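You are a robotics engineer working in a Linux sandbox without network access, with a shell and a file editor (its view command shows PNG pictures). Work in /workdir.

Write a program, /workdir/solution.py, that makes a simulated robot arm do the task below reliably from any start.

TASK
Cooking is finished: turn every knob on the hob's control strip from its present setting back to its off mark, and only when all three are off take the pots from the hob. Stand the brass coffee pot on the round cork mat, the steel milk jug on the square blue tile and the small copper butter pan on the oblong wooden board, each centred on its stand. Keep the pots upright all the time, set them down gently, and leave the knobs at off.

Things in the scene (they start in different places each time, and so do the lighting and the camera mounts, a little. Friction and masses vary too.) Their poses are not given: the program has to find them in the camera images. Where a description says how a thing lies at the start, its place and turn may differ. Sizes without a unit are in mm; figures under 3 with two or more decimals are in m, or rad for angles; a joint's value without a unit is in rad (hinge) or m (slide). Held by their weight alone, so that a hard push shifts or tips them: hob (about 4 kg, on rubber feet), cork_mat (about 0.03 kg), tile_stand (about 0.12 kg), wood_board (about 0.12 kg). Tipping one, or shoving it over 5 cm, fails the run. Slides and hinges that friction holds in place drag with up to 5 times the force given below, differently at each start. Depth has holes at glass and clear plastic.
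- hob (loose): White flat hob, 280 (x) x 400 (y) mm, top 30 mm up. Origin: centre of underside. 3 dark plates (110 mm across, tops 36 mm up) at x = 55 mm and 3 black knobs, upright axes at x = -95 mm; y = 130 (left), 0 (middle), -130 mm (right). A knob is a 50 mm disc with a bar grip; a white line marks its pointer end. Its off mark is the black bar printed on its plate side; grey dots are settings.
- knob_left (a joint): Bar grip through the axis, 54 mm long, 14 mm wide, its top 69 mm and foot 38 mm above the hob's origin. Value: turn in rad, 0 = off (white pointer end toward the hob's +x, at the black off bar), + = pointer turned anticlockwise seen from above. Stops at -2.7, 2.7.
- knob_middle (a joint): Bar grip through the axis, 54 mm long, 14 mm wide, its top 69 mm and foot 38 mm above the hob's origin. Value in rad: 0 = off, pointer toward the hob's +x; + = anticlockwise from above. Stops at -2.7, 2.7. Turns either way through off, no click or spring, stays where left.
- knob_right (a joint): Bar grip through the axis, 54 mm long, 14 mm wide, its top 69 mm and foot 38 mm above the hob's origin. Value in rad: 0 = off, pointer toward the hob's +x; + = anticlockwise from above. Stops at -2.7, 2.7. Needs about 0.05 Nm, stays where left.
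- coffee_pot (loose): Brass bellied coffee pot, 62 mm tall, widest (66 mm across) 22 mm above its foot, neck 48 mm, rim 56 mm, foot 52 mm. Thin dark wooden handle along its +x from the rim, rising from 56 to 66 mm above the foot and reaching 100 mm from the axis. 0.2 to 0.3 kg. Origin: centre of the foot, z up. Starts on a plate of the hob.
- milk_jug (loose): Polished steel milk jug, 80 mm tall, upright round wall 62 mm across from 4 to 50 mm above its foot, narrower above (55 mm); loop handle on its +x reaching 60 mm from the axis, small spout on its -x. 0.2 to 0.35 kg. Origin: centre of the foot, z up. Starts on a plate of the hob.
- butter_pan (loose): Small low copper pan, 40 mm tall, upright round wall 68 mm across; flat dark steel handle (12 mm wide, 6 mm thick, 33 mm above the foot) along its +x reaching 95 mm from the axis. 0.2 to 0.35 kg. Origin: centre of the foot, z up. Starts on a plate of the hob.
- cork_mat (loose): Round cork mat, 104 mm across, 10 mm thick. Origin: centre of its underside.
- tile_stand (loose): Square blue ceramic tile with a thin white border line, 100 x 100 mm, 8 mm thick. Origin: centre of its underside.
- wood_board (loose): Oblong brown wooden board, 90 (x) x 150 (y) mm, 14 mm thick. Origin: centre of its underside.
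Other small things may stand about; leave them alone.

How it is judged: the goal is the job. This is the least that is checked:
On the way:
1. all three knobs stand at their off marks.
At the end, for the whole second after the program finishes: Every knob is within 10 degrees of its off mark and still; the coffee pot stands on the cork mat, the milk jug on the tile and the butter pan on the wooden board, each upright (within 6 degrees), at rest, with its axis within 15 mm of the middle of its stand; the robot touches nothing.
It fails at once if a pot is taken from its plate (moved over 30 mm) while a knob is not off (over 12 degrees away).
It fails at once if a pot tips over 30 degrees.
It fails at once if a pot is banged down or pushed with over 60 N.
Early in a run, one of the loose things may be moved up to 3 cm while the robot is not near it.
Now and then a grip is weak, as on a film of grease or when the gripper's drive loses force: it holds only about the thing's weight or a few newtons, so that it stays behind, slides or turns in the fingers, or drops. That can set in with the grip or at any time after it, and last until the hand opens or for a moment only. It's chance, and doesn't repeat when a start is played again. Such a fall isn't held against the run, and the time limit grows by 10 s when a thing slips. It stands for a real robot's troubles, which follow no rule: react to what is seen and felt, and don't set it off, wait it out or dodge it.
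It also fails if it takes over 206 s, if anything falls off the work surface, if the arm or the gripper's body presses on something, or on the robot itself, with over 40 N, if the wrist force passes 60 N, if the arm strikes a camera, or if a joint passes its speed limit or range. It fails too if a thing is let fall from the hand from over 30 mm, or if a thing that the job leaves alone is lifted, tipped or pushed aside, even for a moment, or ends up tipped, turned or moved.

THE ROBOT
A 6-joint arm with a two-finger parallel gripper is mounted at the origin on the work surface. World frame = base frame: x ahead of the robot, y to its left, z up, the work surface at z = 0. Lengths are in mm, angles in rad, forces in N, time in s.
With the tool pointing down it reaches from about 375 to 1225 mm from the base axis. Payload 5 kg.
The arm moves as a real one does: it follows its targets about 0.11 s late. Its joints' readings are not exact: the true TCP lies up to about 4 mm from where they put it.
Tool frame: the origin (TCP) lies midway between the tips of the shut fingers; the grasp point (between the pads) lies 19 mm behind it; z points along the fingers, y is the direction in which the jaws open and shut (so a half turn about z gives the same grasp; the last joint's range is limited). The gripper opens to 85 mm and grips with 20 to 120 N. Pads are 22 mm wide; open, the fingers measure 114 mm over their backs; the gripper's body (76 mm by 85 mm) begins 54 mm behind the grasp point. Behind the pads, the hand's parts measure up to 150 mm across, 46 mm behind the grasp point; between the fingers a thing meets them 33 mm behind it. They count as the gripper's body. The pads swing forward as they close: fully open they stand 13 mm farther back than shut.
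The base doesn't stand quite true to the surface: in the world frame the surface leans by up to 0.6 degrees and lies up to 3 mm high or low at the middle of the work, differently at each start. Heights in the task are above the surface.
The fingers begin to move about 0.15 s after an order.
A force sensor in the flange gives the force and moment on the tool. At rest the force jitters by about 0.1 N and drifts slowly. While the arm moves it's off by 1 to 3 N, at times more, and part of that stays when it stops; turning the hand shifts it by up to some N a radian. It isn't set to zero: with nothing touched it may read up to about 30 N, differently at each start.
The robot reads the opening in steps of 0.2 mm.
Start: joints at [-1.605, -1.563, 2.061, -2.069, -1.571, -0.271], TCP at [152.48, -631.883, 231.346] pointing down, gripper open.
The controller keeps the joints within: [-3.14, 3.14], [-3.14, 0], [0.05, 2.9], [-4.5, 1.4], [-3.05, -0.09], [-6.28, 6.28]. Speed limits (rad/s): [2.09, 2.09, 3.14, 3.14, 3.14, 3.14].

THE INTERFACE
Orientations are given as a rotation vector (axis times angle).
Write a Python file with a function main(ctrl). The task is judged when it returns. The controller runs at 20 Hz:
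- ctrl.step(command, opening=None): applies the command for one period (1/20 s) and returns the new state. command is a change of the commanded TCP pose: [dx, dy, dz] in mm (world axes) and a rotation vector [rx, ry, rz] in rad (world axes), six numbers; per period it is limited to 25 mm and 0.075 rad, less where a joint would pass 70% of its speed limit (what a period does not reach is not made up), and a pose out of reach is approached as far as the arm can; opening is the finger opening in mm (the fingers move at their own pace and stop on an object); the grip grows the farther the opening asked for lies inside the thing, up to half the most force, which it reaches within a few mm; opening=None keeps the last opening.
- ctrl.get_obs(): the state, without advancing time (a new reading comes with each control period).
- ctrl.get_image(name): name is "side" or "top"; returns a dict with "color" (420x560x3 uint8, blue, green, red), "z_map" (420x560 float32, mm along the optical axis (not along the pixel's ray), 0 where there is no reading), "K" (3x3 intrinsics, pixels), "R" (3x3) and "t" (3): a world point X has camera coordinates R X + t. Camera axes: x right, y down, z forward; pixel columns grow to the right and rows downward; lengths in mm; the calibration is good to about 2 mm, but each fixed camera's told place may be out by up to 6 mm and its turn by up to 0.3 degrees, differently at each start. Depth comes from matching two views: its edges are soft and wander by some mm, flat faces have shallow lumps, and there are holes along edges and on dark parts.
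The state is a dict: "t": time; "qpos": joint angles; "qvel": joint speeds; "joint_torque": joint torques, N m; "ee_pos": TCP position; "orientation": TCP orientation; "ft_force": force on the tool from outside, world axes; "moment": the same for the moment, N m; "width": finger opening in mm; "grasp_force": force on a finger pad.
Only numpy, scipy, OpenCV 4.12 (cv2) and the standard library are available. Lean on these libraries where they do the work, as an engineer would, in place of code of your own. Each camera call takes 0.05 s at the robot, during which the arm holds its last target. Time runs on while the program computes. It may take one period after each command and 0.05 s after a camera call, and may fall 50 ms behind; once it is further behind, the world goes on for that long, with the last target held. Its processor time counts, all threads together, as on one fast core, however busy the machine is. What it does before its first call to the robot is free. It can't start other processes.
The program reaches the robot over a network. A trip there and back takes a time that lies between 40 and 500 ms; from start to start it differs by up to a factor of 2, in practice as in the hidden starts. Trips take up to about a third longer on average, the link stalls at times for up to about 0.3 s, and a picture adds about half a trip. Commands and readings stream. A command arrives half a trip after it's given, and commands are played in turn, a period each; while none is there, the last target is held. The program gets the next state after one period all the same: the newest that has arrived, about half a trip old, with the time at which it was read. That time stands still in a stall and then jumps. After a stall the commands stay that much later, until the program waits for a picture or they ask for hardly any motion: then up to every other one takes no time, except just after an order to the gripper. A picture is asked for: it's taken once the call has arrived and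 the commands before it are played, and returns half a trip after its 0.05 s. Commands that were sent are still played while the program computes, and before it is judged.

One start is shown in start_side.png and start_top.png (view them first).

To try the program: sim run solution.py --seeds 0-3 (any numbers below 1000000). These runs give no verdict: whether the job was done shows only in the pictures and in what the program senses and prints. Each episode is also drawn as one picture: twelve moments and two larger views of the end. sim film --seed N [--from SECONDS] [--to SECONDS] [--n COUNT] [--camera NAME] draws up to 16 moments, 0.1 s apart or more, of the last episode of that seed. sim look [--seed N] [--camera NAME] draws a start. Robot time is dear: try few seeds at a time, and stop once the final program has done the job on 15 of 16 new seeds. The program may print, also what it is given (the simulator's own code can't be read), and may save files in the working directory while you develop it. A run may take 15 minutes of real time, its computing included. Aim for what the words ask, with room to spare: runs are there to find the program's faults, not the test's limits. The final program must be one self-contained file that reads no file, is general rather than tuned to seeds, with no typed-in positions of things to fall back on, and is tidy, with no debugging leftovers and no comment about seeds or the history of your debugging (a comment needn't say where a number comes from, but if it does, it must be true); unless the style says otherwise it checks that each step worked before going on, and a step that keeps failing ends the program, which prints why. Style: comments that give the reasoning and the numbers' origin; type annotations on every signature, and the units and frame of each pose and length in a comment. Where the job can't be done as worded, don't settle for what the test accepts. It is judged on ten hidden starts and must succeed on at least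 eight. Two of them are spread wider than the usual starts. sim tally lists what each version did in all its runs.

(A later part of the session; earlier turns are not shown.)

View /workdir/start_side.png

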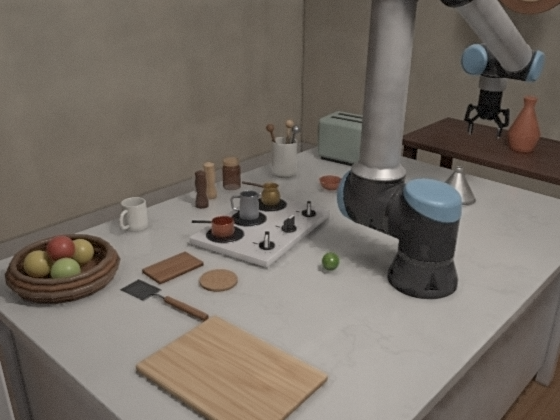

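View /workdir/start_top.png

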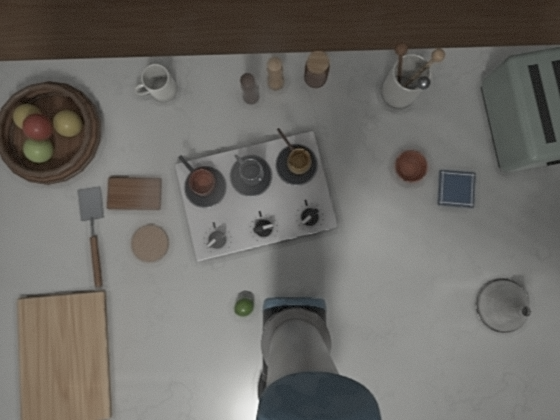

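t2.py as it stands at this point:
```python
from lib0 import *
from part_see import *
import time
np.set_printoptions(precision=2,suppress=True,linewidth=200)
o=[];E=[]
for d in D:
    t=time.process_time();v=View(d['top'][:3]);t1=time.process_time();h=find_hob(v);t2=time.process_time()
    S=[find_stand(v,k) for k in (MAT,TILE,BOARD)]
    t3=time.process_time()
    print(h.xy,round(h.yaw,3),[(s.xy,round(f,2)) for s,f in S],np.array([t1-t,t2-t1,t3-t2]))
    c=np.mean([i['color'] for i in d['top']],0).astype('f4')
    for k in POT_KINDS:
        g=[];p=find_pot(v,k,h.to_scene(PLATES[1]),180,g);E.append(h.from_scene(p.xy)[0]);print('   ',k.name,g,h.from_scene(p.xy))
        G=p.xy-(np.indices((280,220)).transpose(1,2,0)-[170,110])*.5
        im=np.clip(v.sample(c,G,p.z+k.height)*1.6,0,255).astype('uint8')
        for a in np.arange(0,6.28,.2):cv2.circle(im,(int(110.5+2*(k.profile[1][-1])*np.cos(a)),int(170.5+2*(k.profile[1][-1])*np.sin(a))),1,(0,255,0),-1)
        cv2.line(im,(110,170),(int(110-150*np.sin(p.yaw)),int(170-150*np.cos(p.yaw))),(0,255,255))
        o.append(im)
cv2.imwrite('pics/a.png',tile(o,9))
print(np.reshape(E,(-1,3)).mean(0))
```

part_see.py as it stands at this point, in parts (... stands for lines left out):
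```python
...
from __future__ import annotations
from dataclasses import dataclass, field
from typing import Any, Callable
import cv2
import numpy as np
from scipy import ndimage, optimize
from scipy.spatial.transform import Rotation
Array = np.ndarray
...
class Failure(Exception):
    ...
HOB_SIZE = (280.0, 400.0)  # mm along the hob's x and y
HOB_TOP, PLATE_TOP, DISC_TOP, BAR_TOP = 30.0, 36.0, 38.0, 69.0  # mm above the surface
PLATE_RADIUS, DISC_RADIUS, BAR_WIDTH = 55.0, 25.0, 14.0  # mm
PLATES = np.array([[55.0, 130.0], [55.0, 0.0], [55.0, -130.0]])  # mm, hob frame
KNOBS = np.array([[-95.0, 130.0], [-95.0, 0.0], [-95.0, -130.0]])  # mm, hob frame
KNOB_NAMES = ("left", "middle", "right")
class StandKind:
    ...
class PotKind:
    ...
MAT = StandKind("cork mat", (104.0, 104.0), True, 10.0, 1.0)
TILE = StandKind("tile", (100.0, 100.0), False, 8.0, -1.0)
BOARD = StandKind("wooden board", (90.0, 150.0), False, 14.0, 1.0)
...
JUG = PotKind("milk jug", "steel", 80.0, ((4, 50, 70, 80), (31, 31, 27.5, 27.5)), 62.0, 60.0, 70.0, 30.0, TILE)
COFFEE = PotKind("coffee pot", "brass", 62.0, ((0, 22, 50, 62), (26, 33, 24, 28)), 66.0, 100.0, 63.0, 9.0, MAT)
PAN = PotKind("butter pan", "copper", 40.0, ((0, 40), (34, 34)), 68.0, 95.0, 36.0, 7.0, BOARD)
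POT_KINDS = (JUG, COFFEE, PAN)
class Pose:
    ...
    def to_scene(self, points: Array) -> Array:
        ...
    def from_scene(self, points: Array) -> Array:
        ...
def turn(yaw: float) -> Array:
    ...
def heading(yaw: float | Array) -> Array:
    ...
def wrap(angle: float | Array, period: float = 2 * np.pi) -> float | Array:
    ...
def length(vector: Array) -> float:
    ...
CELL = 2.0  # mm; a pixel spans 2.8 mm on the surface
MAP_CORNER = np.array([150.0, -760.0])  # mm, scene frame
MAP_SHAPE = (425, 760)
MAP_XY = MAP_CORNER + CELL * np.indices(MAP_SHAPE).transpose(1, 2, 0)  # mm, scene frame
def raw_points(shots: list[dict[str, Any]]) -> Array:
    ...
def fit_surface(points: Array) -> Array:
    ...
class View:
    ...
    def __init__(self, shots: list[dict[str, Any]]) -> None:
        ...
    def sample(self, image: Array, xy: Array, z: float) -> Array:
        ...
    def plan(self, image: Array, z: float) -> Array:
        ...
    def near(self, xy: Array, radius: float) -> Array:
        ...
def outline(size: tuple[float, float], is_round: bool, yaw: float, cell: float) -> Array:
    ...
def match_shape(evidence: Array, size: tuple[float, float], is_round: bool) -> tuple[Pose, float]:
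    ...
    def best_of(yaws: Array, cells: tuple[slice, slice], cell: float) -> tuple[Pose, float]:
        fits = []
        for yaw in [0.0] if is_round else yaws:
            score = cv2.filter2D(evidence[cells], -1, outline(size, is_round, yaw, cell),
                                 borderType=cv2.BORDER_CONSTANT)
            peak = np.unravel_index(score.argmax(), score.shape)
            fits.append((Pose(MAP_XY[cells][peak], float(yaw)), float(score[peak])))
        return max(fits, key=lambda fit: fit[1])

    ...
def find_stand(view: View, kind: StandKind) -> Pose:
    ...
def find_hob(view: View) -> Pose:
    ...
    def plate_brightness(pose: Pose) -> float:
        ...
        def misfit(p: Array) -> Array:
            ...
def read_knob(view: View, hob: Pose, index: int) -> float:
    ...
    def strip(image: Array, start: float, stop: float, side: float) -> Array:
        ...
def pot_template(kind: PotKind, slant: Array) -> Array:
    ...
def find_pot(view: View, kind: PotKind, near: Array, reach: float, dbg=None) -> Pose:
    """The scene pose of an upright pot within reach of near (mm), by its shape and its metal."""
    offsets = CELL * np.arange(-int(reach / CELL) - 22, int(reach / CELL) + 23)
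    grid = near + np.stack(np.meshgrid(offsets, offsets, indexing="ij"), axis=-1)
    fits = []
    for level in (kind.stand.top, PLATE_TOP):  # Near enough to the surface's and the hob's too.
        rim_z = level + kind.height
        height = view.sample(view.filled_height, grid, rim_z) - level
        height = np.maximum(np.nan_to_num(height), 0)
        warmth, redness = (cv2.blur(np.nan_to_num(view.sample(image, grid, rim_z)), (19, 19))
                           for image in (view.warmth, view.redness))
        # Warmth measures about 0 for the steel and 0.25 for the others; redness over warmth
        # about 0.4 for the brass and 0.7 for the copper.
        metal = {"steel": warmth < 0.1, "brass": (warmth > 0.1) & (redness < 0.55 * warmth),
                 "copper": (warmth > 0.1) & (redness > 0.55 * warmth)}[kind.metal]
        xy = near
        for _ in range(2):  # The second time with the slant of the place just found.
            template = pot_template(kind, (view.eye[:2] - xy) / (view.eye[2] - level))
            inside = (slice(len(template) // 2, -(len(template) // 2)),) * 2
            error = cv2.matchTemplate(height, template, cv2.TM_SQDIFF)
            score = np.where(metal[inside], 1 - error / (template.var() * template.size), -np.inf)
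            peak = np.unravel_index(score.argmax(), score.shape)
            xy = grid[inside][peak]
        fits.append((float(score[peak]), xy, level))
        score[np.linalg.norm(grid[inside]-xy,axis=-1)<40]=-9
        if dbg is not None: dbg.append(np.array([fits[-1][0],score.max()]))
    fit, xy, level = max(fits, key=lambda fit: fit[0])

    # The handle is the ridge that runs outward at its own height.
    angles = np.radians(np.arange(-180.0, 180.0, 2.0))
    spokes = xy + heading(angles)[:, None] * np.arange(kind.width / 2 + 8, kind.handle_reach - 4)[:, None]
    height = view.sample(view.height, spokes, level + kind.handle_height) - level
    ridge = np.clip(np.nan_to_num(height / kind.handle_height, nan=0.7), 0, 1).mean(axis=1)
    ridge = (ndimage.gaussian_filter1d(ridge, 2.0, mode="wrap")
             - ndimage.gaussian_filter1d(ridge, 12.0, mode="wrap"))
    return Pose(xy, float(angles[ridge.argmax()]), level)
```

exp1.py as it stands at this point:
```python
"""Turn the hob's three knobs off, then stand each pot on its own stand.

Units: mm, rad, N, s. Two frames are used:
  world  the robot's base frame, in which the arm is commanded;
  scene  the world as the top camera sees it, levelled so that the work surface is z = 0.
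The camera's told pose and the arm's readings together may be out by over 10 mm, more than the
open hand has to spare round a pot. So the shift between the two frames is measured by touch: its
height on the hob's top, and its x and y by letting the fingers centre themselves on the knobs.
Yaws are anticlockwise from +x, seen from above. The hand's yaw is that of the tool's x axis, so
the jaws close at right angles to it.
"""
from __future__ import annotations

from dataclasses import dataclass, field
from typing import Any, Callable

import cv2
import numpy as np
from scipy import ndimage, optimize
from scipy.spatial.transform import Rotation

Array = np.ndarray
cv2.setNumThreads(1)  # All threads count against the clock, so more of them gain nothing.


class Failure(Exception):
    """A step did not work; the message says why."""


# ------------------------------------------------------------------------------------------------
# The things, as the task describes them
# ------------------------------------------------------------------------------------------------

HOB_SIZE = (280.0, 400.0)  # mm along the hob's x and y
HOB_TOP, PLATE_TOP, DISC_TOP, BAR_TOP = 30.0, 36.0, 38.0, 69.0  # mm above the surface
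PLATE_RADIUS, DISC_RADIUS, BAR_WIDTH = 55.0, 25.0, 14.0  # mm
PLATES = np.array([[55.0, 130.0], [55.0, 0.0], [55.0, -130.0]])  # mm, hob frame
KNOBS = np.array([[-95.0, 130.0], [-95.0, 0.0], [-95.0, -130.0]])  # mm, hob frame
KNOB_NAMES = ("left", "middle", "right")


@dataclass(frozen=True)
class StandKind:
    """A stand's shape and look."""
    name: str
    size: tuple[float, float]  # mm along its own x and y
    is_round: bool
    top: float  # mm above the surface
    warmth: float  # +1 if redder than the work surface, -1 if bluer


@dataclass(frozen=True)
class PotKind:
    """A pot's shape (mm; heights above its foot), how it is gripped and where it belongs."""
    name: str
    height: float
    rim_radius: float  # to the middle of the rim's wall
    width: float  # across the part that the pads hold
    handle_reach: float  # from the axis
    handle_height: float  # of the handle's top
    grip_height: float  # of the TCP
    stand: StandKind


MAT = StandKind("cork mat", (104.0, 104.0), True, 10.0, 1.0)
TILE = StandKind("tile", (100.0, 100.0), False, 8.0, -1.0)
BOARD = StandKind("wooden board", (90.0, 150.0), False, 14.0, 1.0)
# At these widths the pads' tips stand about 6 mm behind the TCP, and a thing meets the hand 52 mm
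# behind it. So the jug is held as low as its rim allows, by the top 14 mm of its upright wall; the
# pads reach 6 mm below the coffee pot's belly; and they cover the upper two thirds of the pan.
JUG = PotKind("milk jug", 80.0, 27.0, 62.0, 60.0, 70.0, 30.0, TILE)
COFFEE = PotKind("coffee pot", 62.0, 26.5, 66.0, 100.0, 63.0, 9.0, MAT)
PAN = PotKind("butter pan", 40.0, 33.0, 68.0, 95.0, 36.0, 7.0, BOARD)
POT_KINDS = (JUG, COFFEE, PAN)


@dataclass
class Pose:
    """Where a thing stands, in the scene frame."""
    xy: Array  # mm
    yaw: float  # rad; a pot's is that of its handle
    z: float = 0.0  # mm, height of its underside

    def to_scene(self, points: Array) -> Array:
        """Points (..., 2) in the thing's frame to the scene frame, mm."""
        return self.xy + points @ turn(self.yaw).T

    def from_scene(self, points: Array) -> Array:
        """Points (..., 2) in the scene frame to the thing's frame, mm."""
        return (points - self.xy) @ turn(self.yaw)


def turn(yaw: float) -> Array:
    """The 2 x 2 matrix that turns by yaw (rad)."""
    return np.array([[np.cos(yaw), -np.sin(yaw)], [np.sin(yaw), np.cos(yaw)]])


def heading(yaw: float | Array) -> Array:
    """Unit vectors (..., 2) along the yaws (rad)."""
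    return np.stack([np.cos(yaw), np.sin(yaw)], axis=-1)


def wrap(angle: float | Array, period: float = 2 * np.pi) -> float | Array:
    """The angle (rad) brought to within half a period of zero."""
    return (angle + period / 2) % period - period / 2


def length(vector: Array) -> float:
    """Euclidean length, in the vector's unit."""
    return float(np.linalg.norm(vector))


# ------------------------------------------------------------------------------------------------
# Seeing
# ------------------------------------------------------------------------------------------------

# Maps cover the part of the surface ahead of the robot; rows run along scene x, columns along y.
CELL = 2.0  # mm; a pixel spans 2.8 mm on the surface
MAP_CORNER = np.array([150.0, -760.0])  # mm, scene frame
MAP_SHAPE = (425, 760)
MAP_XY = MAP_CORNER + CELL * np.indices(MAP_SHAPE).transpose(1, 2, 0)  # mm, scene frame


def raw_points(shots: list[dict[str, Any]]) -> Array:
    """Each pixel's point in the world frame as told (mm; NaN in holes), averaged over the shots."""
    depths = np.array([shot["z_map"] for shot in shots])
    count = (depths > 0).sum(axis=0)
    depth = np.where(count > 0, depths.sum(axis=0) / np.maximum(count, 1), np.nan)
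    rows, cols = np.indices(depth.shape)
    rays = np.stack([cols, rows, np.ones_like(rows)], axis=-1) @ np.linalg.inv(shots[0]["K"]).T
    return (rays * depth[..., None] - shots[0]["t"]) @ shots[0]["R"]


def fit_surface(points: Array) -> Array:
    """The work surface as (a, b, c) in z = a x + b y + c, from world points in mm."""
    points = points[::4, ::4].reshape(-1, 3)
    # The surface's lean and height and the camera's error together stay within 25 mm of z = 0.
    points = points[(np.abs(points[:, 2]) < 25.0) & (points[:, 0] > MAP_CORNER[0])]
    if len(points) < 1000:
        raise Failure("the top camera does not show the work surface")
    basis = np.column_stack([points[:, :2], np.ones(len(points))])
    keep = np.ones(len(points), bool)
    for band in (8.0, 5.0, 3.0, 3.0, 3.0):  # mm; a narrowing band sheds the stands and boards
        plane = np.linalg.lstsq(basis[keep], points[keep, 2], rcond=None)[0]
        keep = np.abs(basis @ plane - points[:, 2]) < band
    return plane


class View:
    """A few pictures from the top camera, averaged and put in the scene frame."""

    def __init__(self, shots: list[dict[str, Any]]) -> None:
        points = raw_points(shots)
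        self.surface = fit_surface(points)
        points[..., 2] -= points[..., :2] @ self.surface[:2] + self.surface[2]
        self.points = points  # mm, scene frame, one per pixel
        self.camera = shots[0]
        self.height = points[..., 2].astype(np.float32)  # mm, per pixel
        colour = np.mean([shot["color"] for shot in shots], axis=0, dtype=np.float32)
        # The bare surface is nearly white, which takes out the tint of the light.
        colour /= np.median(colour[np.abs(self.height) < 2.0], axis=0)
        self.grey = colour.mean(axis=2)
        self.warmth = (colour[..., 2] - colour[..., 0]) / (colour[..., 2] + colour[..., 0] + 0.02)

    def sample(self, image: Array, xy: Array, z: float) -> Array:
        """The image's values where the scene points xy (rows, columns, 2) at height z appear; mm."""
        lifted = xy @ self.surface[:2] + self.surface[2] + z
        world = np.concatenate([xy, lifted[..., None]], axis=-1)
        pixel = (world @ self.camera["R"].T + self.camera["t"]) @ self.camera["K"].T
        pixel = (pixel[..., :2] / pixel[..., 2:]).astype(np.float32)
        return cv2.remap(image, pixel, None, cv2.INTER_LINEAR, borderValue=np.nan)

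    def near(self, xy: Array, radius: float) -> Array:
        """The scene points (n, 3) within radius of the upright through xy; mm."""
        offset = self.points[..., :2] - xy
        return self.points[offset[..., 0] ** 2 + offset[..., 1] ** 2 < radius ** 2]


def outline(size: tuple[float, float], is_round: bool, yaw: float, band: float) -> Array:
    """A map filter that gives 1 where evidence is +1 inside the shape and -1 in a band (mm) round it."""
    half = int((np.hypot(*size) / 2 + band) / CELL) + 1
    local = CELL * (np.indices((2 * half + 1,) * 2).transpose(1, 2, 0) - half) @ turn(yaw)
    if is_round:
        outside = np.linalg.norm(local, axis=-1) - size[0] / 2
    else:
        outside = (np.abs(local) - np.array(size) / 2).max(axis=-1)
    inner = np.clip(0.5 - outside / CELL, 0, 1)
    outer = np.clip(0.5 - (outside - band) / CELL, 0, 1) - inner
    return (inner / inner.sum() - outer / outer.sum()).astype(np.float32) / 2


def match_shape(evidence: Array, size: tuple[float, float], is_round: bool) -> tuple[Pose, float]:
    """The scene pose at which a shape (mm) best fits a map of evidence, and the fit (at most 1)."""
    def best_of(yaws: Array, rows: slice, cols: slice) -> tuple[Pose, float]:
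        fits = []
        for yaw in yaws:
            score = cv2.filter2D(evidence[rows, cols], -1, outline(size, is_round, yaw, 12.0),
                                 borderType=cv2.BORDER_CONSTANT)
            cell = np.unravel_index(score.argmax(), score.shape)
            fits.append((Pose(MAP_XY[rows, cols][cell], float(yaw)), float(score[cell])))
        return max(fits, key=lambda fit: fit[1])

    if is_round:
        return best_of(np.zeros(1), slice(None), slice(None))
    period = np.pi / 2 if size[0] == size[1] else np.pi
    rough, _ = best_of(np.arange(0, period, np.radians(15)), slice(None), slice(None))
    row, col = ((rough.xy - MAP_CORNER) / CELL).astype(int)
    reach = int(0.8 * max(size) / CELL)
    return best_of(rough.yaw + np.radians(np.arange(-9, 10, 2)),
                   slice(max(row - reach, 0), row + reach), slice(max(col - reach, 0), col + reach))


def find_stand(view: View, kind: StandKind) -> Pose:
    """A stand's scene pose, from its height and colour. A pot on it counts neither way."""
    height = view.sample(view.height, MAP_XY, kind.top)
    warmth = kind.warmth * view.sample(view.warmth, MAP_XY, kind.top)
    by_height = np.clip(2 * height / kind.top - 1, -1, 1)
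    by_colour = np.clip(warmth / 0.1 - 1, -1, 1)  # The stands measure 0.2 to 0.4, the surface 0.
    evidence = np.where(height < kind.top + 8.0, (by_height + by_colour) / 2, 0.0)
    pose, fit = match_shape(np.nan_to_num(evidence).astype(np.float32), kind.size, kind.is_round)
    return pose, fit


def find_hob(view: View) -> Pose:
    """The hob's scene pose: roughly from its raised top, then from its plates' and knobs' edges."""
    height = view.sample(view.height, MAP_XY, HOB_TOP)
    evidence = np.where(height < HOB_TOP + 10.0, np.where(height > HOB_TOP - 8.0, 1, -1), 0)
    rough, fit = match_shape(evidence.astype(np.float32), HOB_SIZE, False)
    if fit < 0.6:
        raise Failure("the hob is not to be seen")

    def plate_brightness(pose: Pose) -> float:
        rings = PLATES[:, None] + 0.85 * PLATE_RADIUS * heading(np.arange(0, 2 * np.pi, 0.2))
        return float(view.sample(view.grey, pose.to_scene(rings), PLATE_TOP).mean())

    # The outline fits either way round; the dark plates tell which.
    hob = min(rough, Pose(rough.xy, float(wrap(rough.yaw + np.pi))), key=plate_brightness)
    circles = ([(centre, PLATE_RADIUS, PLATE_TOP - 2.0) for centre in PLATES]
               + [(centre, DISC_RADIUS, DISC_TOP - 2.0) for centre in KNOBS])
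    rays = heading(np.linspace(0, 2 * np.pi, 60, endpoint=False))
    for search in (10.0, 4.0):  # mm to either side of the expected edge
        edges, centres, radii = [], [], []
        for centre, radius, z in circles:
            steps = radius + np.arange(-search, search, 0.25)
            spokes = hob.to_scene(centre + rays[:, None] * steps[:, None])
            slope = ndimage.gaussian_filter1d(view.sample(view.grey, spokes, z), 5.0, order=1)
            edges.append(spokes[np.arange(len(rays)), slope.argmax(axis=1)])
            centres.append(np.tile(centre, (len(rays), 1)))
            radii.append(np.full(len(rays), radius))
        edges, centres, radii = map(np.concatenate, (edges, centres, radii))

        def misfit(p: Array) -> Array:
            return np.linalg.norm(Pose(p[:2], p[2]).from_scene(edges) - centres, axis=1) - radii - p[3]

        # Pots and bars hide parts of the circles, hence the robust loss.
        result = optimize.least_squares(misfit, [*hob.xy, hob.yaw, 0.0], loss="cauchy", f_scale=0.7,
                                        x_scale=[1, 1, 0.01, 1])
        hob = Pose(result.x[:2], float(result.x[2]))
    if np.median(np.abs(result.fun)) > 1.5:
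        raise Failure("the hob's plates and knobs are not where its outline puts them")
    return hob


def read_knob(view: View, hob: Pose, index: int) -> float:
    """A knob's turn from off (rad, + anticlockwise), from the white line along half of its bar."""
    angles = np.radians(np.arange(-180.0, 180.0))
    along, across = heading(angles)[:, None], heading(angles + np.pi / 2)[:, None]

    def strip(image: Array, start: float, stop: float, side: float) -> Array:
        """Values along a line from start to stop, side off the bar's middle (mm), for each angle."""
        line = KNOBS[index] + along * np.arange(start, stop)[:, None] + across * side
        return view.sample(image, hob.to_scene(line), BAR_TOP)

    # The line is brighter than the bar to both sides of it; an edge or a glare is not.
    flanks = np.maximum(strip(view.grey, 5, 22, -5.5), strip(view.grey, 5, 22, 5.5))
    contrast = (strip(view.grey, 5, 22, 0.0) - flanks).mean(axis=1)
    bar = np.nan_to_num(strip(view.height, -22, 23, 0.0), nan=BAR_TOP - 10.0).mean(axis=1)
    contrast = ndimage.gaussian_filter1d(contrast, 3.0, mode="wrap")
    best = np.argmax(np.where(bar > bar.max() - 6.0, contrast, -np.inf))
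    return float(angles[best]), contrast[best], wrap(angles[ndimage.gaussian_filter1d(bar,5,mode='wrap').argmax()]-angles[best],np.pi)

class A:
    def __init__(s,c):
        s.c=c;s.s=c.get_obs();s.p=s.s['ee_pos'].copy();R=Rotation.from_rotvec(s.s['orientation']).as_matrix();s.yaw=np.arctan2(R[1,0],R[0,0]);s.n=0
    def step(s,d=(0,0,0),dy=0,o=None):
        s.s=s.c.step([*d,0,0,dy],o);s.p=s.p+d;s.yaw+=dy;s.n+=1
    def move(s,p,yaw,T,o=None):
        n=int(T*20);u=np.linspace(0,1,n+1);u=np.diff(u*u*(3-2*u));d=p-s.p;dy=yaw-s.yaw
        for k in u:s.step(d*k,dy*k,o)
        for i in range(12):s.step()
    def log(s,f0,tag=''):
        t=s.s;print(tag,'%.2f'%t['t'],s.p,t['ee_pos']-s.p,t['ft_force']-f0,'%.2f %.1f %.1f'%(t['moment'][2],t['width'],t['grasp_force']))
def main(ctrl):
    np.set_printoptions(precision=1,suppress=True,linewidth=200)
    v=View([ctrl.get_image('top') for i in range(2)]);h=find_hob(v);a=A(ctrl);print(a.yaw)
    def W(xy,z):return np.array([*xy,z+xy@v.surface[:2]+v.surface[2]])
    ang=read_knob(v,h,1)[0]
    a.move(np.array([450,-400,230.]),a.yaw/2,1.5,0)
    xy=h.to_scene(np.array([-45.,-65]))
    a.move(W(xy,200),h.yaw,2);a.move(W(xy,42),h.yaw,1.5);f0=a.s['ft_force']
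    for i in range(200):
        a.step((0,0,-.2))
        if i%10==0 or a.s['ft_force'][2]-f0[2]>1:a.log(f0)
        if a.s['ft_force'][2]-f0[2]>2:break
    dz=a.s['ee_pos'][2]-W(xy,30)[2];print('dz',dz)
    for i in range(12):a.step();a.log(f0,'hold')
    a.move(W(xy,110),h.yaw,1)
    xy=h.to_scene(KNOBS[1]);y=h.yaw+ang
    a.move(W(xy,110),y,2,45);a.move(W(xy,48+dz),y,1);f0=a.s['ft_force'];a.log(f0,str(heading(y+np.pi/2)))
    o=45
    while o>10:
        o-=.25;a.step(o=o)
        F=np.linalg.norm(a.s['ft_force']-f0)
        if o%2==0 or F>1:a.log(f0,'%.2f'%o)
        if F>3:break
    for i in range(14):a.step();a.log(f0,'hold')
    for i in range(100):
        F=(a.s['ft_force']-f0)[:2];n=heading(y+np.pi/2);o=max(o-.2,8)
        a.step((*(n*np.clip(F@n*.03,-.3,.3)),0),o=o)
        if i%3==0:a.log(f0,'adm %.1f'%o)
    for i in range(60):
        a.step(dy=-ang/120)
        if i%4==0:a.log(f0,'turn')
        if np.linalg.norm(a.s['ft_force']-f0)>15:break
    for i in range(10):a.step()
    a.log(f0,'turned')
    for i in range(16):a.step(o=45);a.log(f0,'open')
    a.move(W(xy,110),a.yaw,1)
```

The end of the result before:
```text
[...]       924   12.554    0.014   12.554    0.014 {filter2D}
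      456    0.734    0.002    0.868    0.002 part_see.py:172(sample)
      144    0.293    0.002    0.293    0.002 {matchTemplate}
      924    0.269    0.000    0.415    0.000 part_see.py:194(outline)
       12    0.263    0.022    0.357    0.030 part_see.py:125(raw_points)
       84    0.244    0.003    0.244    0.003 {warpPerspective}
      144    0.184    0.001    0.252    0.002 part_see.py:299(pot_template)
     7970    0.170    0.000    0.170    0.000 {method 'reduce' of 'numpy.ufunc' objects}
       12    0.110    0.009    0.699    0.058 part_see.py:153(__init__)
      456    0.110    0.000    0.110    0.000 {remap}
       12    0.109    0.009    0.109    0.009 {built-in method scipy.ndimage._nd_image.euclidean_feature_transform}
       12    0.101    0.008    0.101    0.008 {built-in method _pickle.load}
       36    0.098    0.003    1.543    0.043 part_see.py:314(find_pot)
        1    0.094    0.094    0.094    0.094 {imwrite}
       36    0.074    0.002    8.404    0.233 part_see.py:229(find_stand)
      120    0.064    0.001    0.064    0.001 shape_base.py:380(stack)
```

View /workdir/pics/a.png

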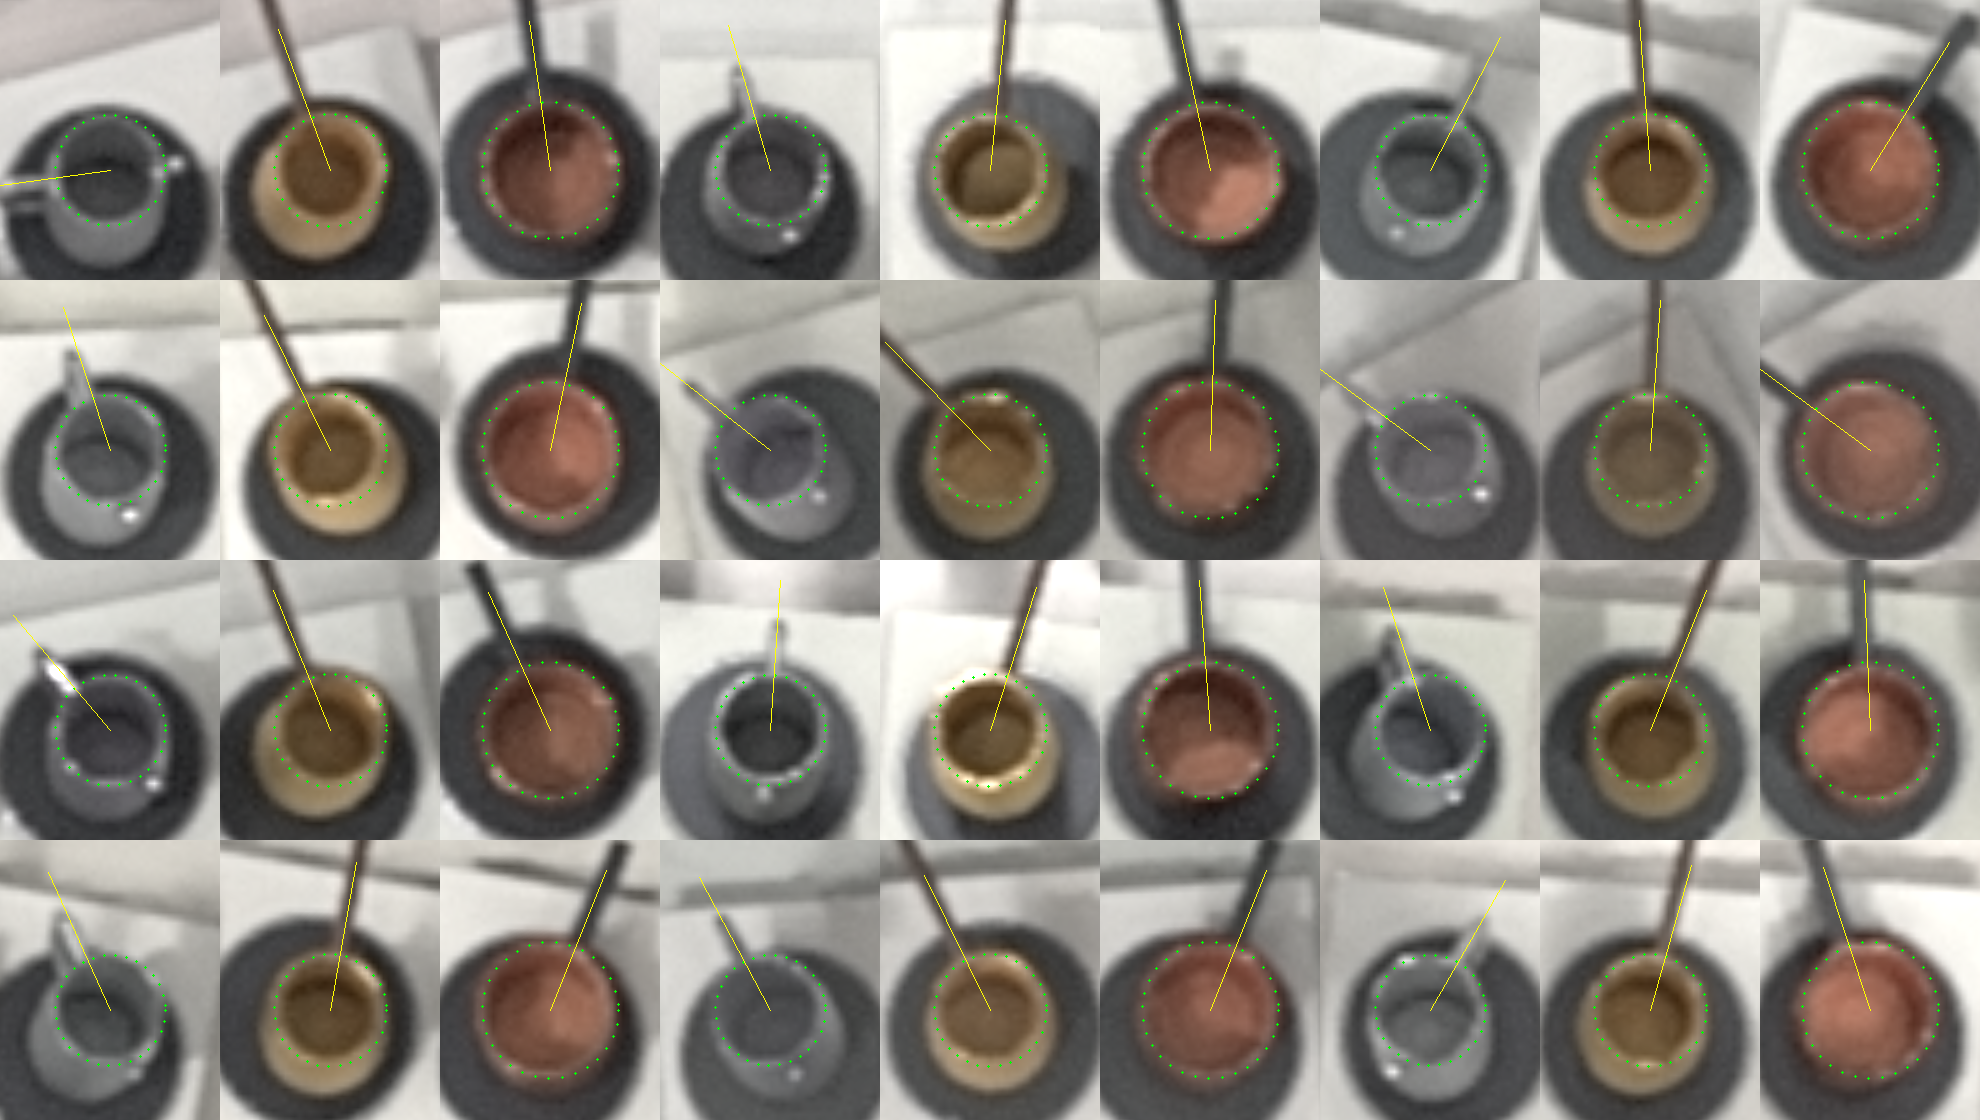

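```bash
cd /workdir; python3 - <<'E'
s=open('part_see.py').read()
s=s.replace('''            score = cv2.filter2D(evidence[cells], -1, outline(size, is_round, yaw, cell),
                                 borderType=cv2.BORDER_CONSTANT)
''','''            score = signal.fftconvolve(evidence[cells], outline(size, is_round, yaw, cell), mode="same")
''').replace("import ndimage, optimize","import ndimage, optimize, signal")
s=s.replace("for level in (kind.stand.top, PLATE_TOP):  # Near enough to the surface's and the hob's too.","for level in (0.0, kind.stand.top, HOB_TOP, PLATE_TOP):")
open('part_see.py','w').write(s)
e=open('exp1.py').read()
e=e[e.index("\nclass A:"):]
a=e.index("    xy=h.to_scene(np.array([-45");b=e.index("    xy=h.to_scene(KNOBS[1])")
e=e[:a]+"    dz=2\n"+e[b:]
e=e.replace("a.move(W(xy,110),y,2,45)","a.move(W(xy,160),y,3,45)").replace("o-=.25","o-=.2").replace("if o%2==0 or","if a.n%10==0 or")
e+='''
    p=find_pot(v,COFFEE,h.to_scene(PLATES[1]),180);print(p)
    a.move(W(xy,170),a.yaw,1);a.move(W(p.xy,170),p.yaw,2,85);a.move(W(p.xy,36+9+2),p.yaw,2);f0=a.s['ft_force']
    for o in (76,72,69,67,66,65,64,63,62,60,55,62,63,64,65,60):
        for i in range(14):a.step(o=o)
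        a.log(f0,'o %d'%o)
    for i in range(30):
        a.step((0,0,.4 if i<15 else 0))
        if i%3==0:a.log(f0,'lift')
    ctrl.get_image('side')
    for o in (62,63,64,64.5):
        for i in range(14):a.step(o=o)
        a.log(f0,'o %.1f'%o)
    for i in range(150):
        a.step((0,0,-.05))
        if i>100:a.log(f0,'down')
        if a.s['ft_force'][2]-f0[2]>12:break
    for i in range(20):a.step(o=85);a.log(f0,'open')
'''
open('exp1.py','w').write(s+e)
E
python3 t2.py | grep array | grep -v "^   " | head -3; sim run exp1.py --seeds 1
```

```text
[602.21 -12.99] 0.282 [(array([ 494., -398.]), 0.71), (array([526., 264.]), 0.65), (array([400., 356.]), 0.79)] [0.18 0.11 0.08]
[512.98  66.45] 0.005 [(array([476., 380.]), 0.77), (array([ 352., -420.]), 0.62), (array([ 596., -378.]), 0.78)] [0.15 0.11 0.08]
[552.95  61.87] -0.232 [(array([356., 328.]), 0.75), (array([ 440., -428.]), 0.62), (array([ 474., -264.]), 0.81)] [0.07 0.11 0.08]
seed 1: ran (52.47 s, 0.07 s of it while the program computed)
  peaks (forces smoothed over 0.04 s; joint_speed as a share of its limit): {'wrist_N': 40.75, 'joint_speed': 0.41}
  printed:
    -1.334003066790479
    [ 1.  -0.3] 8.03 [460.4  83.7  49.1] [-0.  0. -0.] [0. 0. 0.] 0.12 45.1 0.0
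    44.20 8.26 [460.4  83.7  49.1] [ 0.  0. -0.] [-0.1  0.   0.1] 0.12 45.1 0.0
    42.20 8.73 [460.4  83.7  49.1] [-0.  0. -0.] [0.1 0.1 0. ] 0.11 43.7 0.0
    40.20 9.22 [460.4  83.7  49.1] [0. 0. 0.] [-0.   0.1  0.2] 0.12 42.0 0.0
    38.20 9.75 [460.4  83.7  49.1] [0. 0. 0.] [-0.   0.1  0.3] 0.12 40.0 0.0
    36.20 10.26 [460.4  83.7  49.1] [ 0.  0. -0.] [-0.   0.3  0.1] 0.12 38.0 0.0
    34.20 10.76 [460.4  83.7  49.1] [0. 0. 0.] [-0.2  0.1  0.1] 0.12 36.0 0.0
    32.20 11.24 [460.4  83.7  49.1] [-0.  0. -0.] [-0.1  0.2 -0.1] 0.11 34.0 0.0
    30.20 11.74 [460.4  83.7  49.1] [ 0.1 -0.   0.1] [ 1.7 -0.5 -0.8] 0.11 32.0 0.8
    30.00 11.79 [460.4  83.7  49.1] [ 0.2 -0.1  0.1] [ 2.1 -0.7 -1.5] 0.10 31.7 1.2
    29.80 11.86 [460.4  83.7  49.1] [ 0.2 -0.1  0.1] [ 3.6 -1.2 -1.9] 0.09 31.5 2.0
    hold 11.91 [460.4  83.7  49.1] [ 0.3 -0.1  0.2] [ 4.4 -1.3 -2.5] 0.09 31.3 2.4
    hold 11.96 [460.4  83.7  49.1] [ 0.3 -0.1  0.2] [ 5.3 -1.6 -3. ] 0.08 31.1 2.8
    hold 12.01 [460.4  83.7  49.1] [ 0.4 -0.1  0.2] [ 6.1 -2.  -3.7] 0.08 30.9 3.2
    hold 12.04 [460.4  83.7  49.1] [ 0.4 -0.1  0.2] [ 6.1 -2.  -4.2] 0.08 30.9 3.1
    hold 12.09 [460.4  83.7  49.1] [ 0.5 -0.2  0.2] [ 6.7 -2.  -4.7] 0.09 30.6 3.4
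    hold 12.15 [460.4  83.7  49.1] [ 0.5 -0.2  0.3] [ 8.1 -1.9 -5.3] 0.11 30.4 4.2
    hold 12.20 [460.4  83.7  49.1] [ 0.6 -0.2  0.3] [ 9.  -1.9 -6.1] 0.11 30.2 4.7
    hold 12.24 [460.4  83.7  49.1] [ 0.6 -0.2  0.3] [ 8.9 -2.2 -6.6] 0.11 30.2 4.6
    hold 12.29 [460.4  83.7  49.1] [ 0.7 -0.2  0.3] [ 9.8 -2.3 -7.2] 0.11 30.0 5.0
    hold 12.33 [460.4  83.7  49.1] [ 0.7 -0.2  0.3] [ 9.7 -2.4 -7.2] 0.11 30.0 5.0
    hold 12.38 [460.4  83.7  49.1] [ 0.7 -0.2  0.3] [ 9.7 -2.4 -7.2] 0.12 30.0 5.0
    hold 12.43 [460.4  83.7  49.1] [ 0.7 -0.2  0.3] [ 9.6 -2.4 -7.1] 0.11 30.0 5.0
    hold 12.45 [460.4  83.7  49.1] [ 0.7 -0.2  0.3] [ 9.7 -2.4 -7. ] 0.12 30.0 5.0
    hold 12.50 [460.4  83.7  49.1] [ 0.7 -0.2  0.3] [ 9.7 -2.1 -7.2] 0.11 30.0 5.0
    adm 29.6 12.57 [460.7  83.6  49.1] [ 0.4 -0.1  0.3] [ 9.7 -2.3 -7.1] 0.12 30.0 5.0
    adm 29.0 12.72 [461.6  83.4  49.1] [-0.5  0.1  0.3] [ 9.6 -2.2 -7.2] 0.12 30.0 5.0
    adm 28.4 12.85 [462.4  83.1  49.1] [-1.3  0.4  0.3] [ 9.5 -2.  -6.7] 0.11 30.0 4.9
    adm 27.8 13.05 [463.1  82.9  49.1] [-1.3  0.4  0.2] [ 2.4 -0.9  0.9] 0.11 29.3 1.5
    adm 27.2 13.20 [463.2  82.9  49.1] [-0.9  0.3  0.1] [-0.7 -0.   0.1] 0.10 28.6 0.0
    adm 26.6 13.33 [463.1  82.9  49.1] [-0.3  0.1  0. ] [-0.1  0.5 -0. ] 0.12 28.2 0.0
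    adm 26.0 13.48 [463.1  82.9  49.1] [ 0. -0.  0.] [-0.3  0.3  0.1] 0.11 27.8 0.0
    adm 25.4 13.64 [463.1  82.9  49.1] [ 0.1 -0.  -0. ] [-0.2  0.5  0. ] 0.12 27.1 0.0
    adm 24.8 13.79 [463.1  82.9  49.1] [ 0.1 -0.   0. ] [ 1.5  0.3 -0.8] 0.11 26.4 0.8
    adm 24.2 13.93 [463.3  82.9  49.1] [ 0.  -0.   0.1] [ 3.1 -0.1 -3.1] 0.10 26.0 1.7
    adm 23.6 14.11 [463.7  82.8  49.1] [-0.2  0.   0.2] [ 6.7 -1.2 -5.6] 0.11 25.3 3.5
    adm 23.0 14.25 [464.3  82.6  49.1] [-0.6  0.2  0.2] [ 8.4 -1.5 -6.4] 0.10 24.6 4.4
    adm 22.4 14.41 [465.   82.4  49.1] [-1.   0.3  0.3] [ 7.3 -1.3 -6.3] 0.10 24.2 4.0
    adm 21.8 14.56 [465.6  82.2  49.1] [-1.1  0.3  0.2] [ 4.7 -0.4 -3.4] 0.10 23.5 2.7
    adm 21.2 14.69 [465.9  82.1  49.1] [-1.   0.3  0.2] [1.6 0.2 0.3] 0.11 22.9 1.1
    adm 20.6 14.86 [466.   82.1  49.1] [-0.6  0.2  0. ] [-0.3  0.8 -0.2] 0.10 22.2 0.0
    adm 20.0 15.00 [465.9  82.1  49.1] [-0.2  0.   0. ] [-0.4  0.5 -0.3] 0.11 21.8 0.0
    adm 19.4 15.10 [465.8  82.1  49.1] [ 0.1 -0.  -0. ] [-0.7  0.2 -0.3] 0.11 21.3 0.0
    adm 18.8 15.27 [465.8  82.1  49.1] [ 0.2 -0.1  0. ] [ 0.6  0.1 -1.4] 0.10 20.6 0.7
    adm 18.2 15.38 [465.9  82.1  49.1] [ 0.2 -0.1  0.1] [ 2.9 -0.7 -3.3] 0.11 20.2 1.8
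    adm 17.6 15.59 [466.3  82.   49.1] [-0.  -0.   0.2] [ 7.7 -1.8 -7.6] 0.09 19.3 4.4
    adm 17.0 15.75 [467.1  81.8  49.1] [-0.7  0.2  0.3] [ 10.2  -2.1 -10.5] 0.10 18.9 5.7
    adm 16.4 15.90 [467.9  81.5  49.1] [-1.2  0.3  0.3] [ 10.5  -2.3 -10.8] 0.11 18.2 5.8
    adm 15.8 16.06 [468.7  81.3  49.1] [-1.6  0.4  0.2] [ 6.4 -1.9 -7. ] 0.11 17.5 3.8
    adm 15.2 16.18 [469.2  81.1  49.1] [-1.5  0.4  0.2] [ 2.  -0.4 -2.3] 0.10 17.1 1.6
    adm 14.6 16.33 [469.3  81.1  49.1] [-1.   0.3  0. ] [-0.8  0.5 -0.3] 0.11 16.4 0.0
    adm 14.0 16.48 [469.2  81.1  49.1] [-0.3  0.1 -0. ] [-1.1  0.3 -0.5] 0.11 15.8 0.0
    adm 13.4 16.64 [469.1  81.2  49.1] [ 0.1 -0.  -0. ] [-0.6  0.5 -0.2] 0.11 15.1 0.0
    adm 12.8 16.79 [469.   81.2  49.1] [ 0.2 -0.1 -0. ] [-1.1  0.5 -0.2] 0.10 14.4 0.0
    adm 12.2 16.93 [468.9  81.2  49.1] [ 0.3 -0.1  0. ] [-0.5  0.4 -0.8] 0.11 14.0 1.2
    adm 11.6 17.10 [468.9  81.2  49.1] [ 0.3 -0.1  0. ] [0.  0.4 0.1] 0.11 13.5 17.0
    adm 11.0 17.22 [468.9  81.2  49.1] [ 0.3 -0.1  0.1] [ 0.4  0.3 -0.2] 0.10 13.3 28.2
    adm 10.4 17.37 [469.   81.2  49.1] [ 0.2 -0.   0.1] [ 1.1  0.1 -0.3] 0.11 13.1 42.3
    adm 9.8 17.52 [469.   81.2  49.1] [ 0.1 -0.   0.2] [0.7 0.3 0.9] 0.11 12.9 56.4
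    turn 17.58 [469.   81.2  49.1] [ 0.1 -0.   0.2] [0.6 0.4 1.1] 0.11 12.7 58.7
    turn 17.79 [469.   81.2  49.1] [ 0.1 -0.   0.1] [-0.6  0.8  2.4] 0.11 12.7 58.7
    turn 18.01 [469.   81.2  49.1] [ 0.1 -0.   0.1] [-4.2  1.6  6.3] -0.03 12.7 59.3
    turn 18.13 [469.   81.2  49.1] [-0.1  0.1  0.1] [-7.6  2.3 11.6] -0.04 12.9 60.0
    turned 18.74 [469.   81.2  49.1] [-0.8  0.2 -0.1] [-23.8   4.4  31.8] -0.20 12.9 63.0
    open 18.77 [469.   81.2  49.1] [-0.8  0.2 -0.1] [-23.6   4.7  31.9] -0.21 12.9 63.0
    open 18.82 [469.   81.2  49.1] [-0.8  0.2 -0.1] [-23.8   4.4  31.7] -0.20 12.9 63.0
    open 18.90 [469.   81.2  49.1] [-0.8  0.2 -0.1] [-23.7   4.3  31.9] -0.20 12.9 63.0
    open 18.96 [469.   81.2  49.1] [-0.8  0.2 -0.1] [-23.5   4.2  31.8] -0.19 12.9 63.0
    open 19.01 [469.   81.2  49.1] [-0.8  0.2 -0.1] [-23.8   4.2  31.9] -0.20 12.9 63.0
    open 19.04 [469.   81.2  49.1] [-0.8  0.2 -0.1] [-23.7   4.2  31.7] -0.20 12.9 63.0
    open 19.06 [469.   81.2  49.1] [-0.8  0.2 -0.1] [-23.7   4.4  31.8] -0.19 12.9 63.0
    open 19.11 [469.   81.2  49.1] [-0.8  0.2 -0.1] [-23.9   4.1  31.8] -0.20 12.9 63.0
    open 19.20 [469.   81.2  49.1] [-0.4  0.1 -0.1] [ 0.6  0.3 -0.1] 0.10 20.0 0.0
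    open 19.26 [469.   81.2  49.1] [-0.  0.  0.] [ 0.8  0.1 -0.4] 0.10 28.6 0.0
    open 19.31 [469.   81.2  49.1] [-0.  0.  0.] [ 0.9  0.2 -0.4] 0.09 36.0 0.0
    open 19.35 [469.   81.2  49.1] [0. 0. 0.] [ 0.8  0.5 -0.5] 0.09 42.2 0.0
    open 19.40 [469.   81.2  49.1] [0. 0. 0.] [ 0.9  0.4 -0.5] 0.10 44.8 0.0
    open 19.46 [469.   81.2  49.1] [0. 0. 0.] [ 1.   0.4 -0.6] 0.10 45.1 0.0
    open 19.51 [469.   81.2  49.1] [ 0.  0. -0.] [ 0.9  0.3 -0.5] 0.10 45.1 0.0
    open 19.54 [469.   81.2  49.1] [ 0.  0. -0.] [ 0.8  0.1 -0.5] 0.09 45.1 0.0
    Pose(xy=array([606.4,  45.3]), yaw=0.06981317007977318, z=36.0)
    o 76 28.62 [606.4  45.3  44.4] [ 0.3 -0.3  0.3] [-0.2  0.  -0.2] -0.12 75.9 1.6
    o 72 29.36 [606.4  45.3  44.4] [ 0.3 -0.3  0.3] [-0.  -0.1 -0.6] -0.11 71.9 1.7
    o 69 30.05 [606.4  45.3  44.4] [ 0.3 -0.3  0.3] [-0.1 -0.  -0.7] -0.12 69.0 1.6
    o 67 30.69 [606.4  45.3  44.4] [ 0.3 -0.3  0.3] [ 0.2  0.5 -0.9] -0.10 67.0 1.5
    o 66 31.44 [606.4  45.3  44.4] [ 0.3 -0.2  0.3] [ 0.2  0.5 -0.9] -0.10 65.9 1.5
    o 65 32.12 [606.4  45.3  44.4] [ 0.4 -0.3  0.4] [-2.8 -0.   4.6] -0.10 65.3 8.8
    o 64 32.83 [606.4  45.3  44.4] [ 0.5 -0.4  0.6] [-7.2 -0.1 11.9] -0.10 64.4 22.5
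    o 63 33.52 [606.4  45.3  44.4] [ 0.5 -0.4  0.8] [-11.4  -0.   18.8] -0.10 63.7 39.4
    o 62 34.25 [606.4  45.3  44.4] [ 0.5 -0.4  0.9] [-15.3   0.   25.6] -0.09 63.0 58.2
    o 60 34.93 [606.4  45.3  44.4] [ 0.5 -0.4  0.9] [-15.3  -0.1  25.7] -0.10 63.0 58.2
    o 55 35.63 [606.4  45.3  44.4] [ 0.6 -0.4  0.9] [-15.2  -0.1  25.6] -0.10 63.0 58.2
    o 62 36.33 [606.4  45.3  44.4] [ 0.6 -0.4  0.9] [-15.3  -0.1  25.8] -0.10 63.0 58.2
    o 63 37.04 [606.4  45.3  44.4] [ 0.5 -0.4  0.9] [-14.8  -0.1  24.8] -0.10 63.3 55.7
    o 64 37.73 [606.4  45.3  44.4] [ 0.5 -0.3  0.7] [-7.8  0.  14.3] -0.13 64.2 30.2
    o 65 38.44 [606.4  45.3  44.4] [ 0.5 -0.3  0.5] [-1.8 -0.   4.7] -0.13 65.0 10.9
    o 60 38.92 [606.4  45.3  44.4] [ 0.6 -0.4  0.9] [-14.6   0.9  26.3] -0.14 63.0 58.0
    lift 39.21 [606.4  45.3  44.8] [ 0.6 -0.4  0.5] [-13.1   0.7  24.2] -0.14 63.0 58.5
    lift 39.28 [606.4  45.3  46. ] [ 0.6 -0.4 -0.7] [-13.3   0.8  24.2] -0.14 63.0 58.5
    lift 39.50 [606.4  45.3  47.2] [ 0.6 -0.4 -1.8] [-12.3   0.5  22.1] -0.14 63.0 59.0
    lift 39.61 [606.4  45.3  48.4] [ 0.5 -0.3 -2.7] [-2.2 -0.2  4.1] -0.15 62.8 63.5
    lift 39.77 [606.4  45.3  49.6] [-0.1  0.  -3.4] [-0.5  3.3 -5.7] -0.11 62.8 65.8
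    lift 39.85 [606.4  45.3  50.4] [-0.2  0.  -3.6] [-0.9  3.1 -6.2] -0.10 62.8 65.8
    lift 40.11 [606.4  45.3  50.4] [-0.1  0.  -1.6] [-0.7  3.  -5.9] -0.10 62.8 65.8
    lift 40.24 [606.4  45.3  50.4] [-0.2  0.  -0.8] [-0.7  3.4 -5.6] -0.10 62.8 65.8
    lift 40.38 [606.4  45.3  50.4] [-0.1  0.  -0.2] [-1.1  3.3 -5.7] -0.10 62.8 65.8
    lift 40.54 [606.4  45.3  50.4] [-0.2  0.  -0.1] [-1.   3.6 -6.1] -0.10 62.8 65.8
    o 62.0 41.75 [606.4  45.3  50.4] [-0.2  0.  -0.2] [-1.   3.3 -5.8] -0.10 62.8 65.8
    o 63.0 42.43 [606.4  45.3  50.4] [-0.2  0.  -0.1] [-0.9  3.3 -5.9] -0.10 63.3 53.6
    o 64.0 43.12 [606.4  45.3  50.4] [-0.2  0.  -0.2] [-1.1  3.2 -5.9] -0.10 64.2 29.1
    o 64.5 43.84 [606.4  45.3  50.4] [-0.2  0.  -0.2] [-1.1  3.6 -6.2] -0.09 64.6 18.8
    down 48.95 [606.4  45.3  45.3] [-0.2  0.   0.2] [-0.4  2.9 -5. ] -0.11 64.6 18.8
    down 48.98 [606.4  45.3  45.3] [-0.2  0.   0.2] [-0.2  3.  -4.8] -0.10 64.6 18.8
    down 49.02 [606.4  45.3  45.2] [-0.2  0.   0.2] [-0.1  2.6 -4.7] -0.11 64.6 18.9
    down 49.05 [606.4  45.3  45.2] [-0.2  0.   0.2] [-0.3  3.  -4.6] -0.11 64.6 18.9
    down 49.08 [606.4  45.3  45.1] [-0.2  0.   0.3] [-1.   2.9 -3.7] -0.12 64.6 18.9
    down 49.13 [606.4  45.3  45.1] [-0.2  0.   0.3] [-1.4  2.9 -2.8] -0.11 64.6 18.9
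    down 49.26 [606.4  45.3  45. ] [-0.1  0.   0.3] [-2.7  3.6 -0.4] -0.12 64.6 19.1
    down 49.31 [606.4  45.3  45. ] [-0.1  0.   0.3] [-3.3  3.4  0.6] -0.12 64.6 19.1
    down 49.31 [606.4  45.3  44.9] [-0.1  0.   0.3] [-3.3  3.4  0.6] -0.12 64.6 19.1
    down 49.31 [606.4  45.3  44.9] [-0.1  0.   0.4] [-3.3  3.4  0.6] -0.12 64.6 19.1
    down 49.45 [606.4  45.3  44.8] [-0.1  0.   0.4] [-5.1  3.6  3.7] -0.12 64.6 19.3
    down 49.50 [606.4  45.3  44.8] [-0.1  0.   0.4] [-5.7  3.7  4.8] -0.12 64.6 19.3
    down 49.56 [606.4  45.3  44.7] [-0.1  0.   0.4] [-6.3  3.8  5.9] -0.12 64.6 19.4
    down 49.61 [606.4  45.3  44.7] [-0.1  0.   0.5] [-6.7  3.7  6.1] -0.12 64.6 19.4
    down 49.64 [606.4  45.3  44.6] [-0.1  0.   0.5] [-7.   3.6  6.9] -0.12 64.6 19.4
    down 49.69 [606.4  45.3  44.6] [-0.1  0.   0.5] [-7.7  3.9  8.5] -0.12 64.6 19.5
    down 49.74 [606.4  45.3  44.5] [-0.1  0.   0.5] [-8.6  3.7 10. ] -0.12 64.6 19.6
    down 49.78 [606.4  45.3  44.5] [-0.   0.   0.6] [-8.8  3.7 10.6] -0.11 64.6 19.6
    down 49.83 [606.4  45.3  44.4] [-0.   0.   0.6] [-9.4  3.9 11.1] -0.12 64.6 19.6
    down 49.88 [606.4  45.3  44.4] [-0.   0.   0.7] [-10.    3.9  12.4] -0.11 64.6 19.7
    open 49.93 [606.4  45.3  44.4] [-0.   0.   0.6] [-10.8   4.1  14.2] -0.11 64.6 19.8
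    open 49.98 [606.4  45.3  44.4] [-0.   0.   0.6] [-11.8   4.2  15.4] -0.11 64.6 19.8
    open 50.02 [606.4  45.3  44.4] [0.  0.  0.6] [-12.4   4.4  16.6] -0.10 64.6 19.9
    open 50.10 [606.4  45.3  44.4] [0.  0.  0.5] [-13.2   4.4  18.4] -0.10 64.6 20.0
    open 50.13 [606.4  45.3  44.4] [0.  0.  0.5] [-13.9   4.2  19. ] -0.10 64.6 20.0
    open 50.18 [606.4  45.3  44.4] [0.  0.  0.5] [-14.6   4.5  20.2] -0.09 64.6 20.0
    open 50.23 [606.4  45.3  44.4] [0.  0.  0.5] [-14.8   4.3  20.8] -0.10 64.6 20.1
    open 50.28 [606.4  45.3  44.4] [0.1 0.  0.5] [-14.8   4.4  21.1] -0.09 64.6 20.1
    open 50.36 [606.4  45.3  44.4] [0.  0.  0.2] [-0.5  2.4 -2.6] -0.10 72.6 0.0
    open 50.41 [606.4  45.3  44.4] [0.  0.  0.1] [-0.4  2.6 -2.3] -0.11 79.3 0.0
    open 50.43 [606.4  45.3  44.4] [0.  0.  0.1] [-0.3  3.  -2.4] -0.11 82.6 0.0
    open 50.48 [606.4  45.3  44.4] [0. 0. 0.] [-0.4  2.7 -2.3] -0.12 84.8 0.0
    open 50.52 [606.4  45.3  44.4] [0. 0. 0.] [-0.5  2.7 -2.2] -0.11 85.0 0.0
    open 50.58 [606.4  45.3  44.4] [0. 0. 0.] [-0.6  2.6 -2.2] -0.11 85.0 0.0
    open 50.66 [606.4  45.3  44.4] [ 0.  0. -0.] [-0.4  2.7 -2.2] -0.11 85.0 0.0
    open 50.71 [606.4  45.3  44.4] [ 0.  0. -0.] [-0.5  2.5 -2.4] -0.12 85.0 0.0
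    open 50.75 [606.4  45.3  44.4] [0. 0. 0.] [-0.4  2.6 -2.2] -0.11 85.0 0.0
    open 50.80 [606.4  45.3  44.4] [ 0.  0. -0.] [-0.4  2.5 -2.2] -0.10 85.0 0.0
    open 50.86 [606.4  45.3  44.4] [ 0. -0. -0.] [-0.4  2.6 -2.3] -0.11 85.0 0.0
    open 50.91 [606.4  45.3  44.4] [ 0. -0. -0.] [-0.3  2.6 -2.2] -0.11 85.0 0.0
seed 1 drawn, picture: /workdir/pics/film_14_1.png
1 run
```

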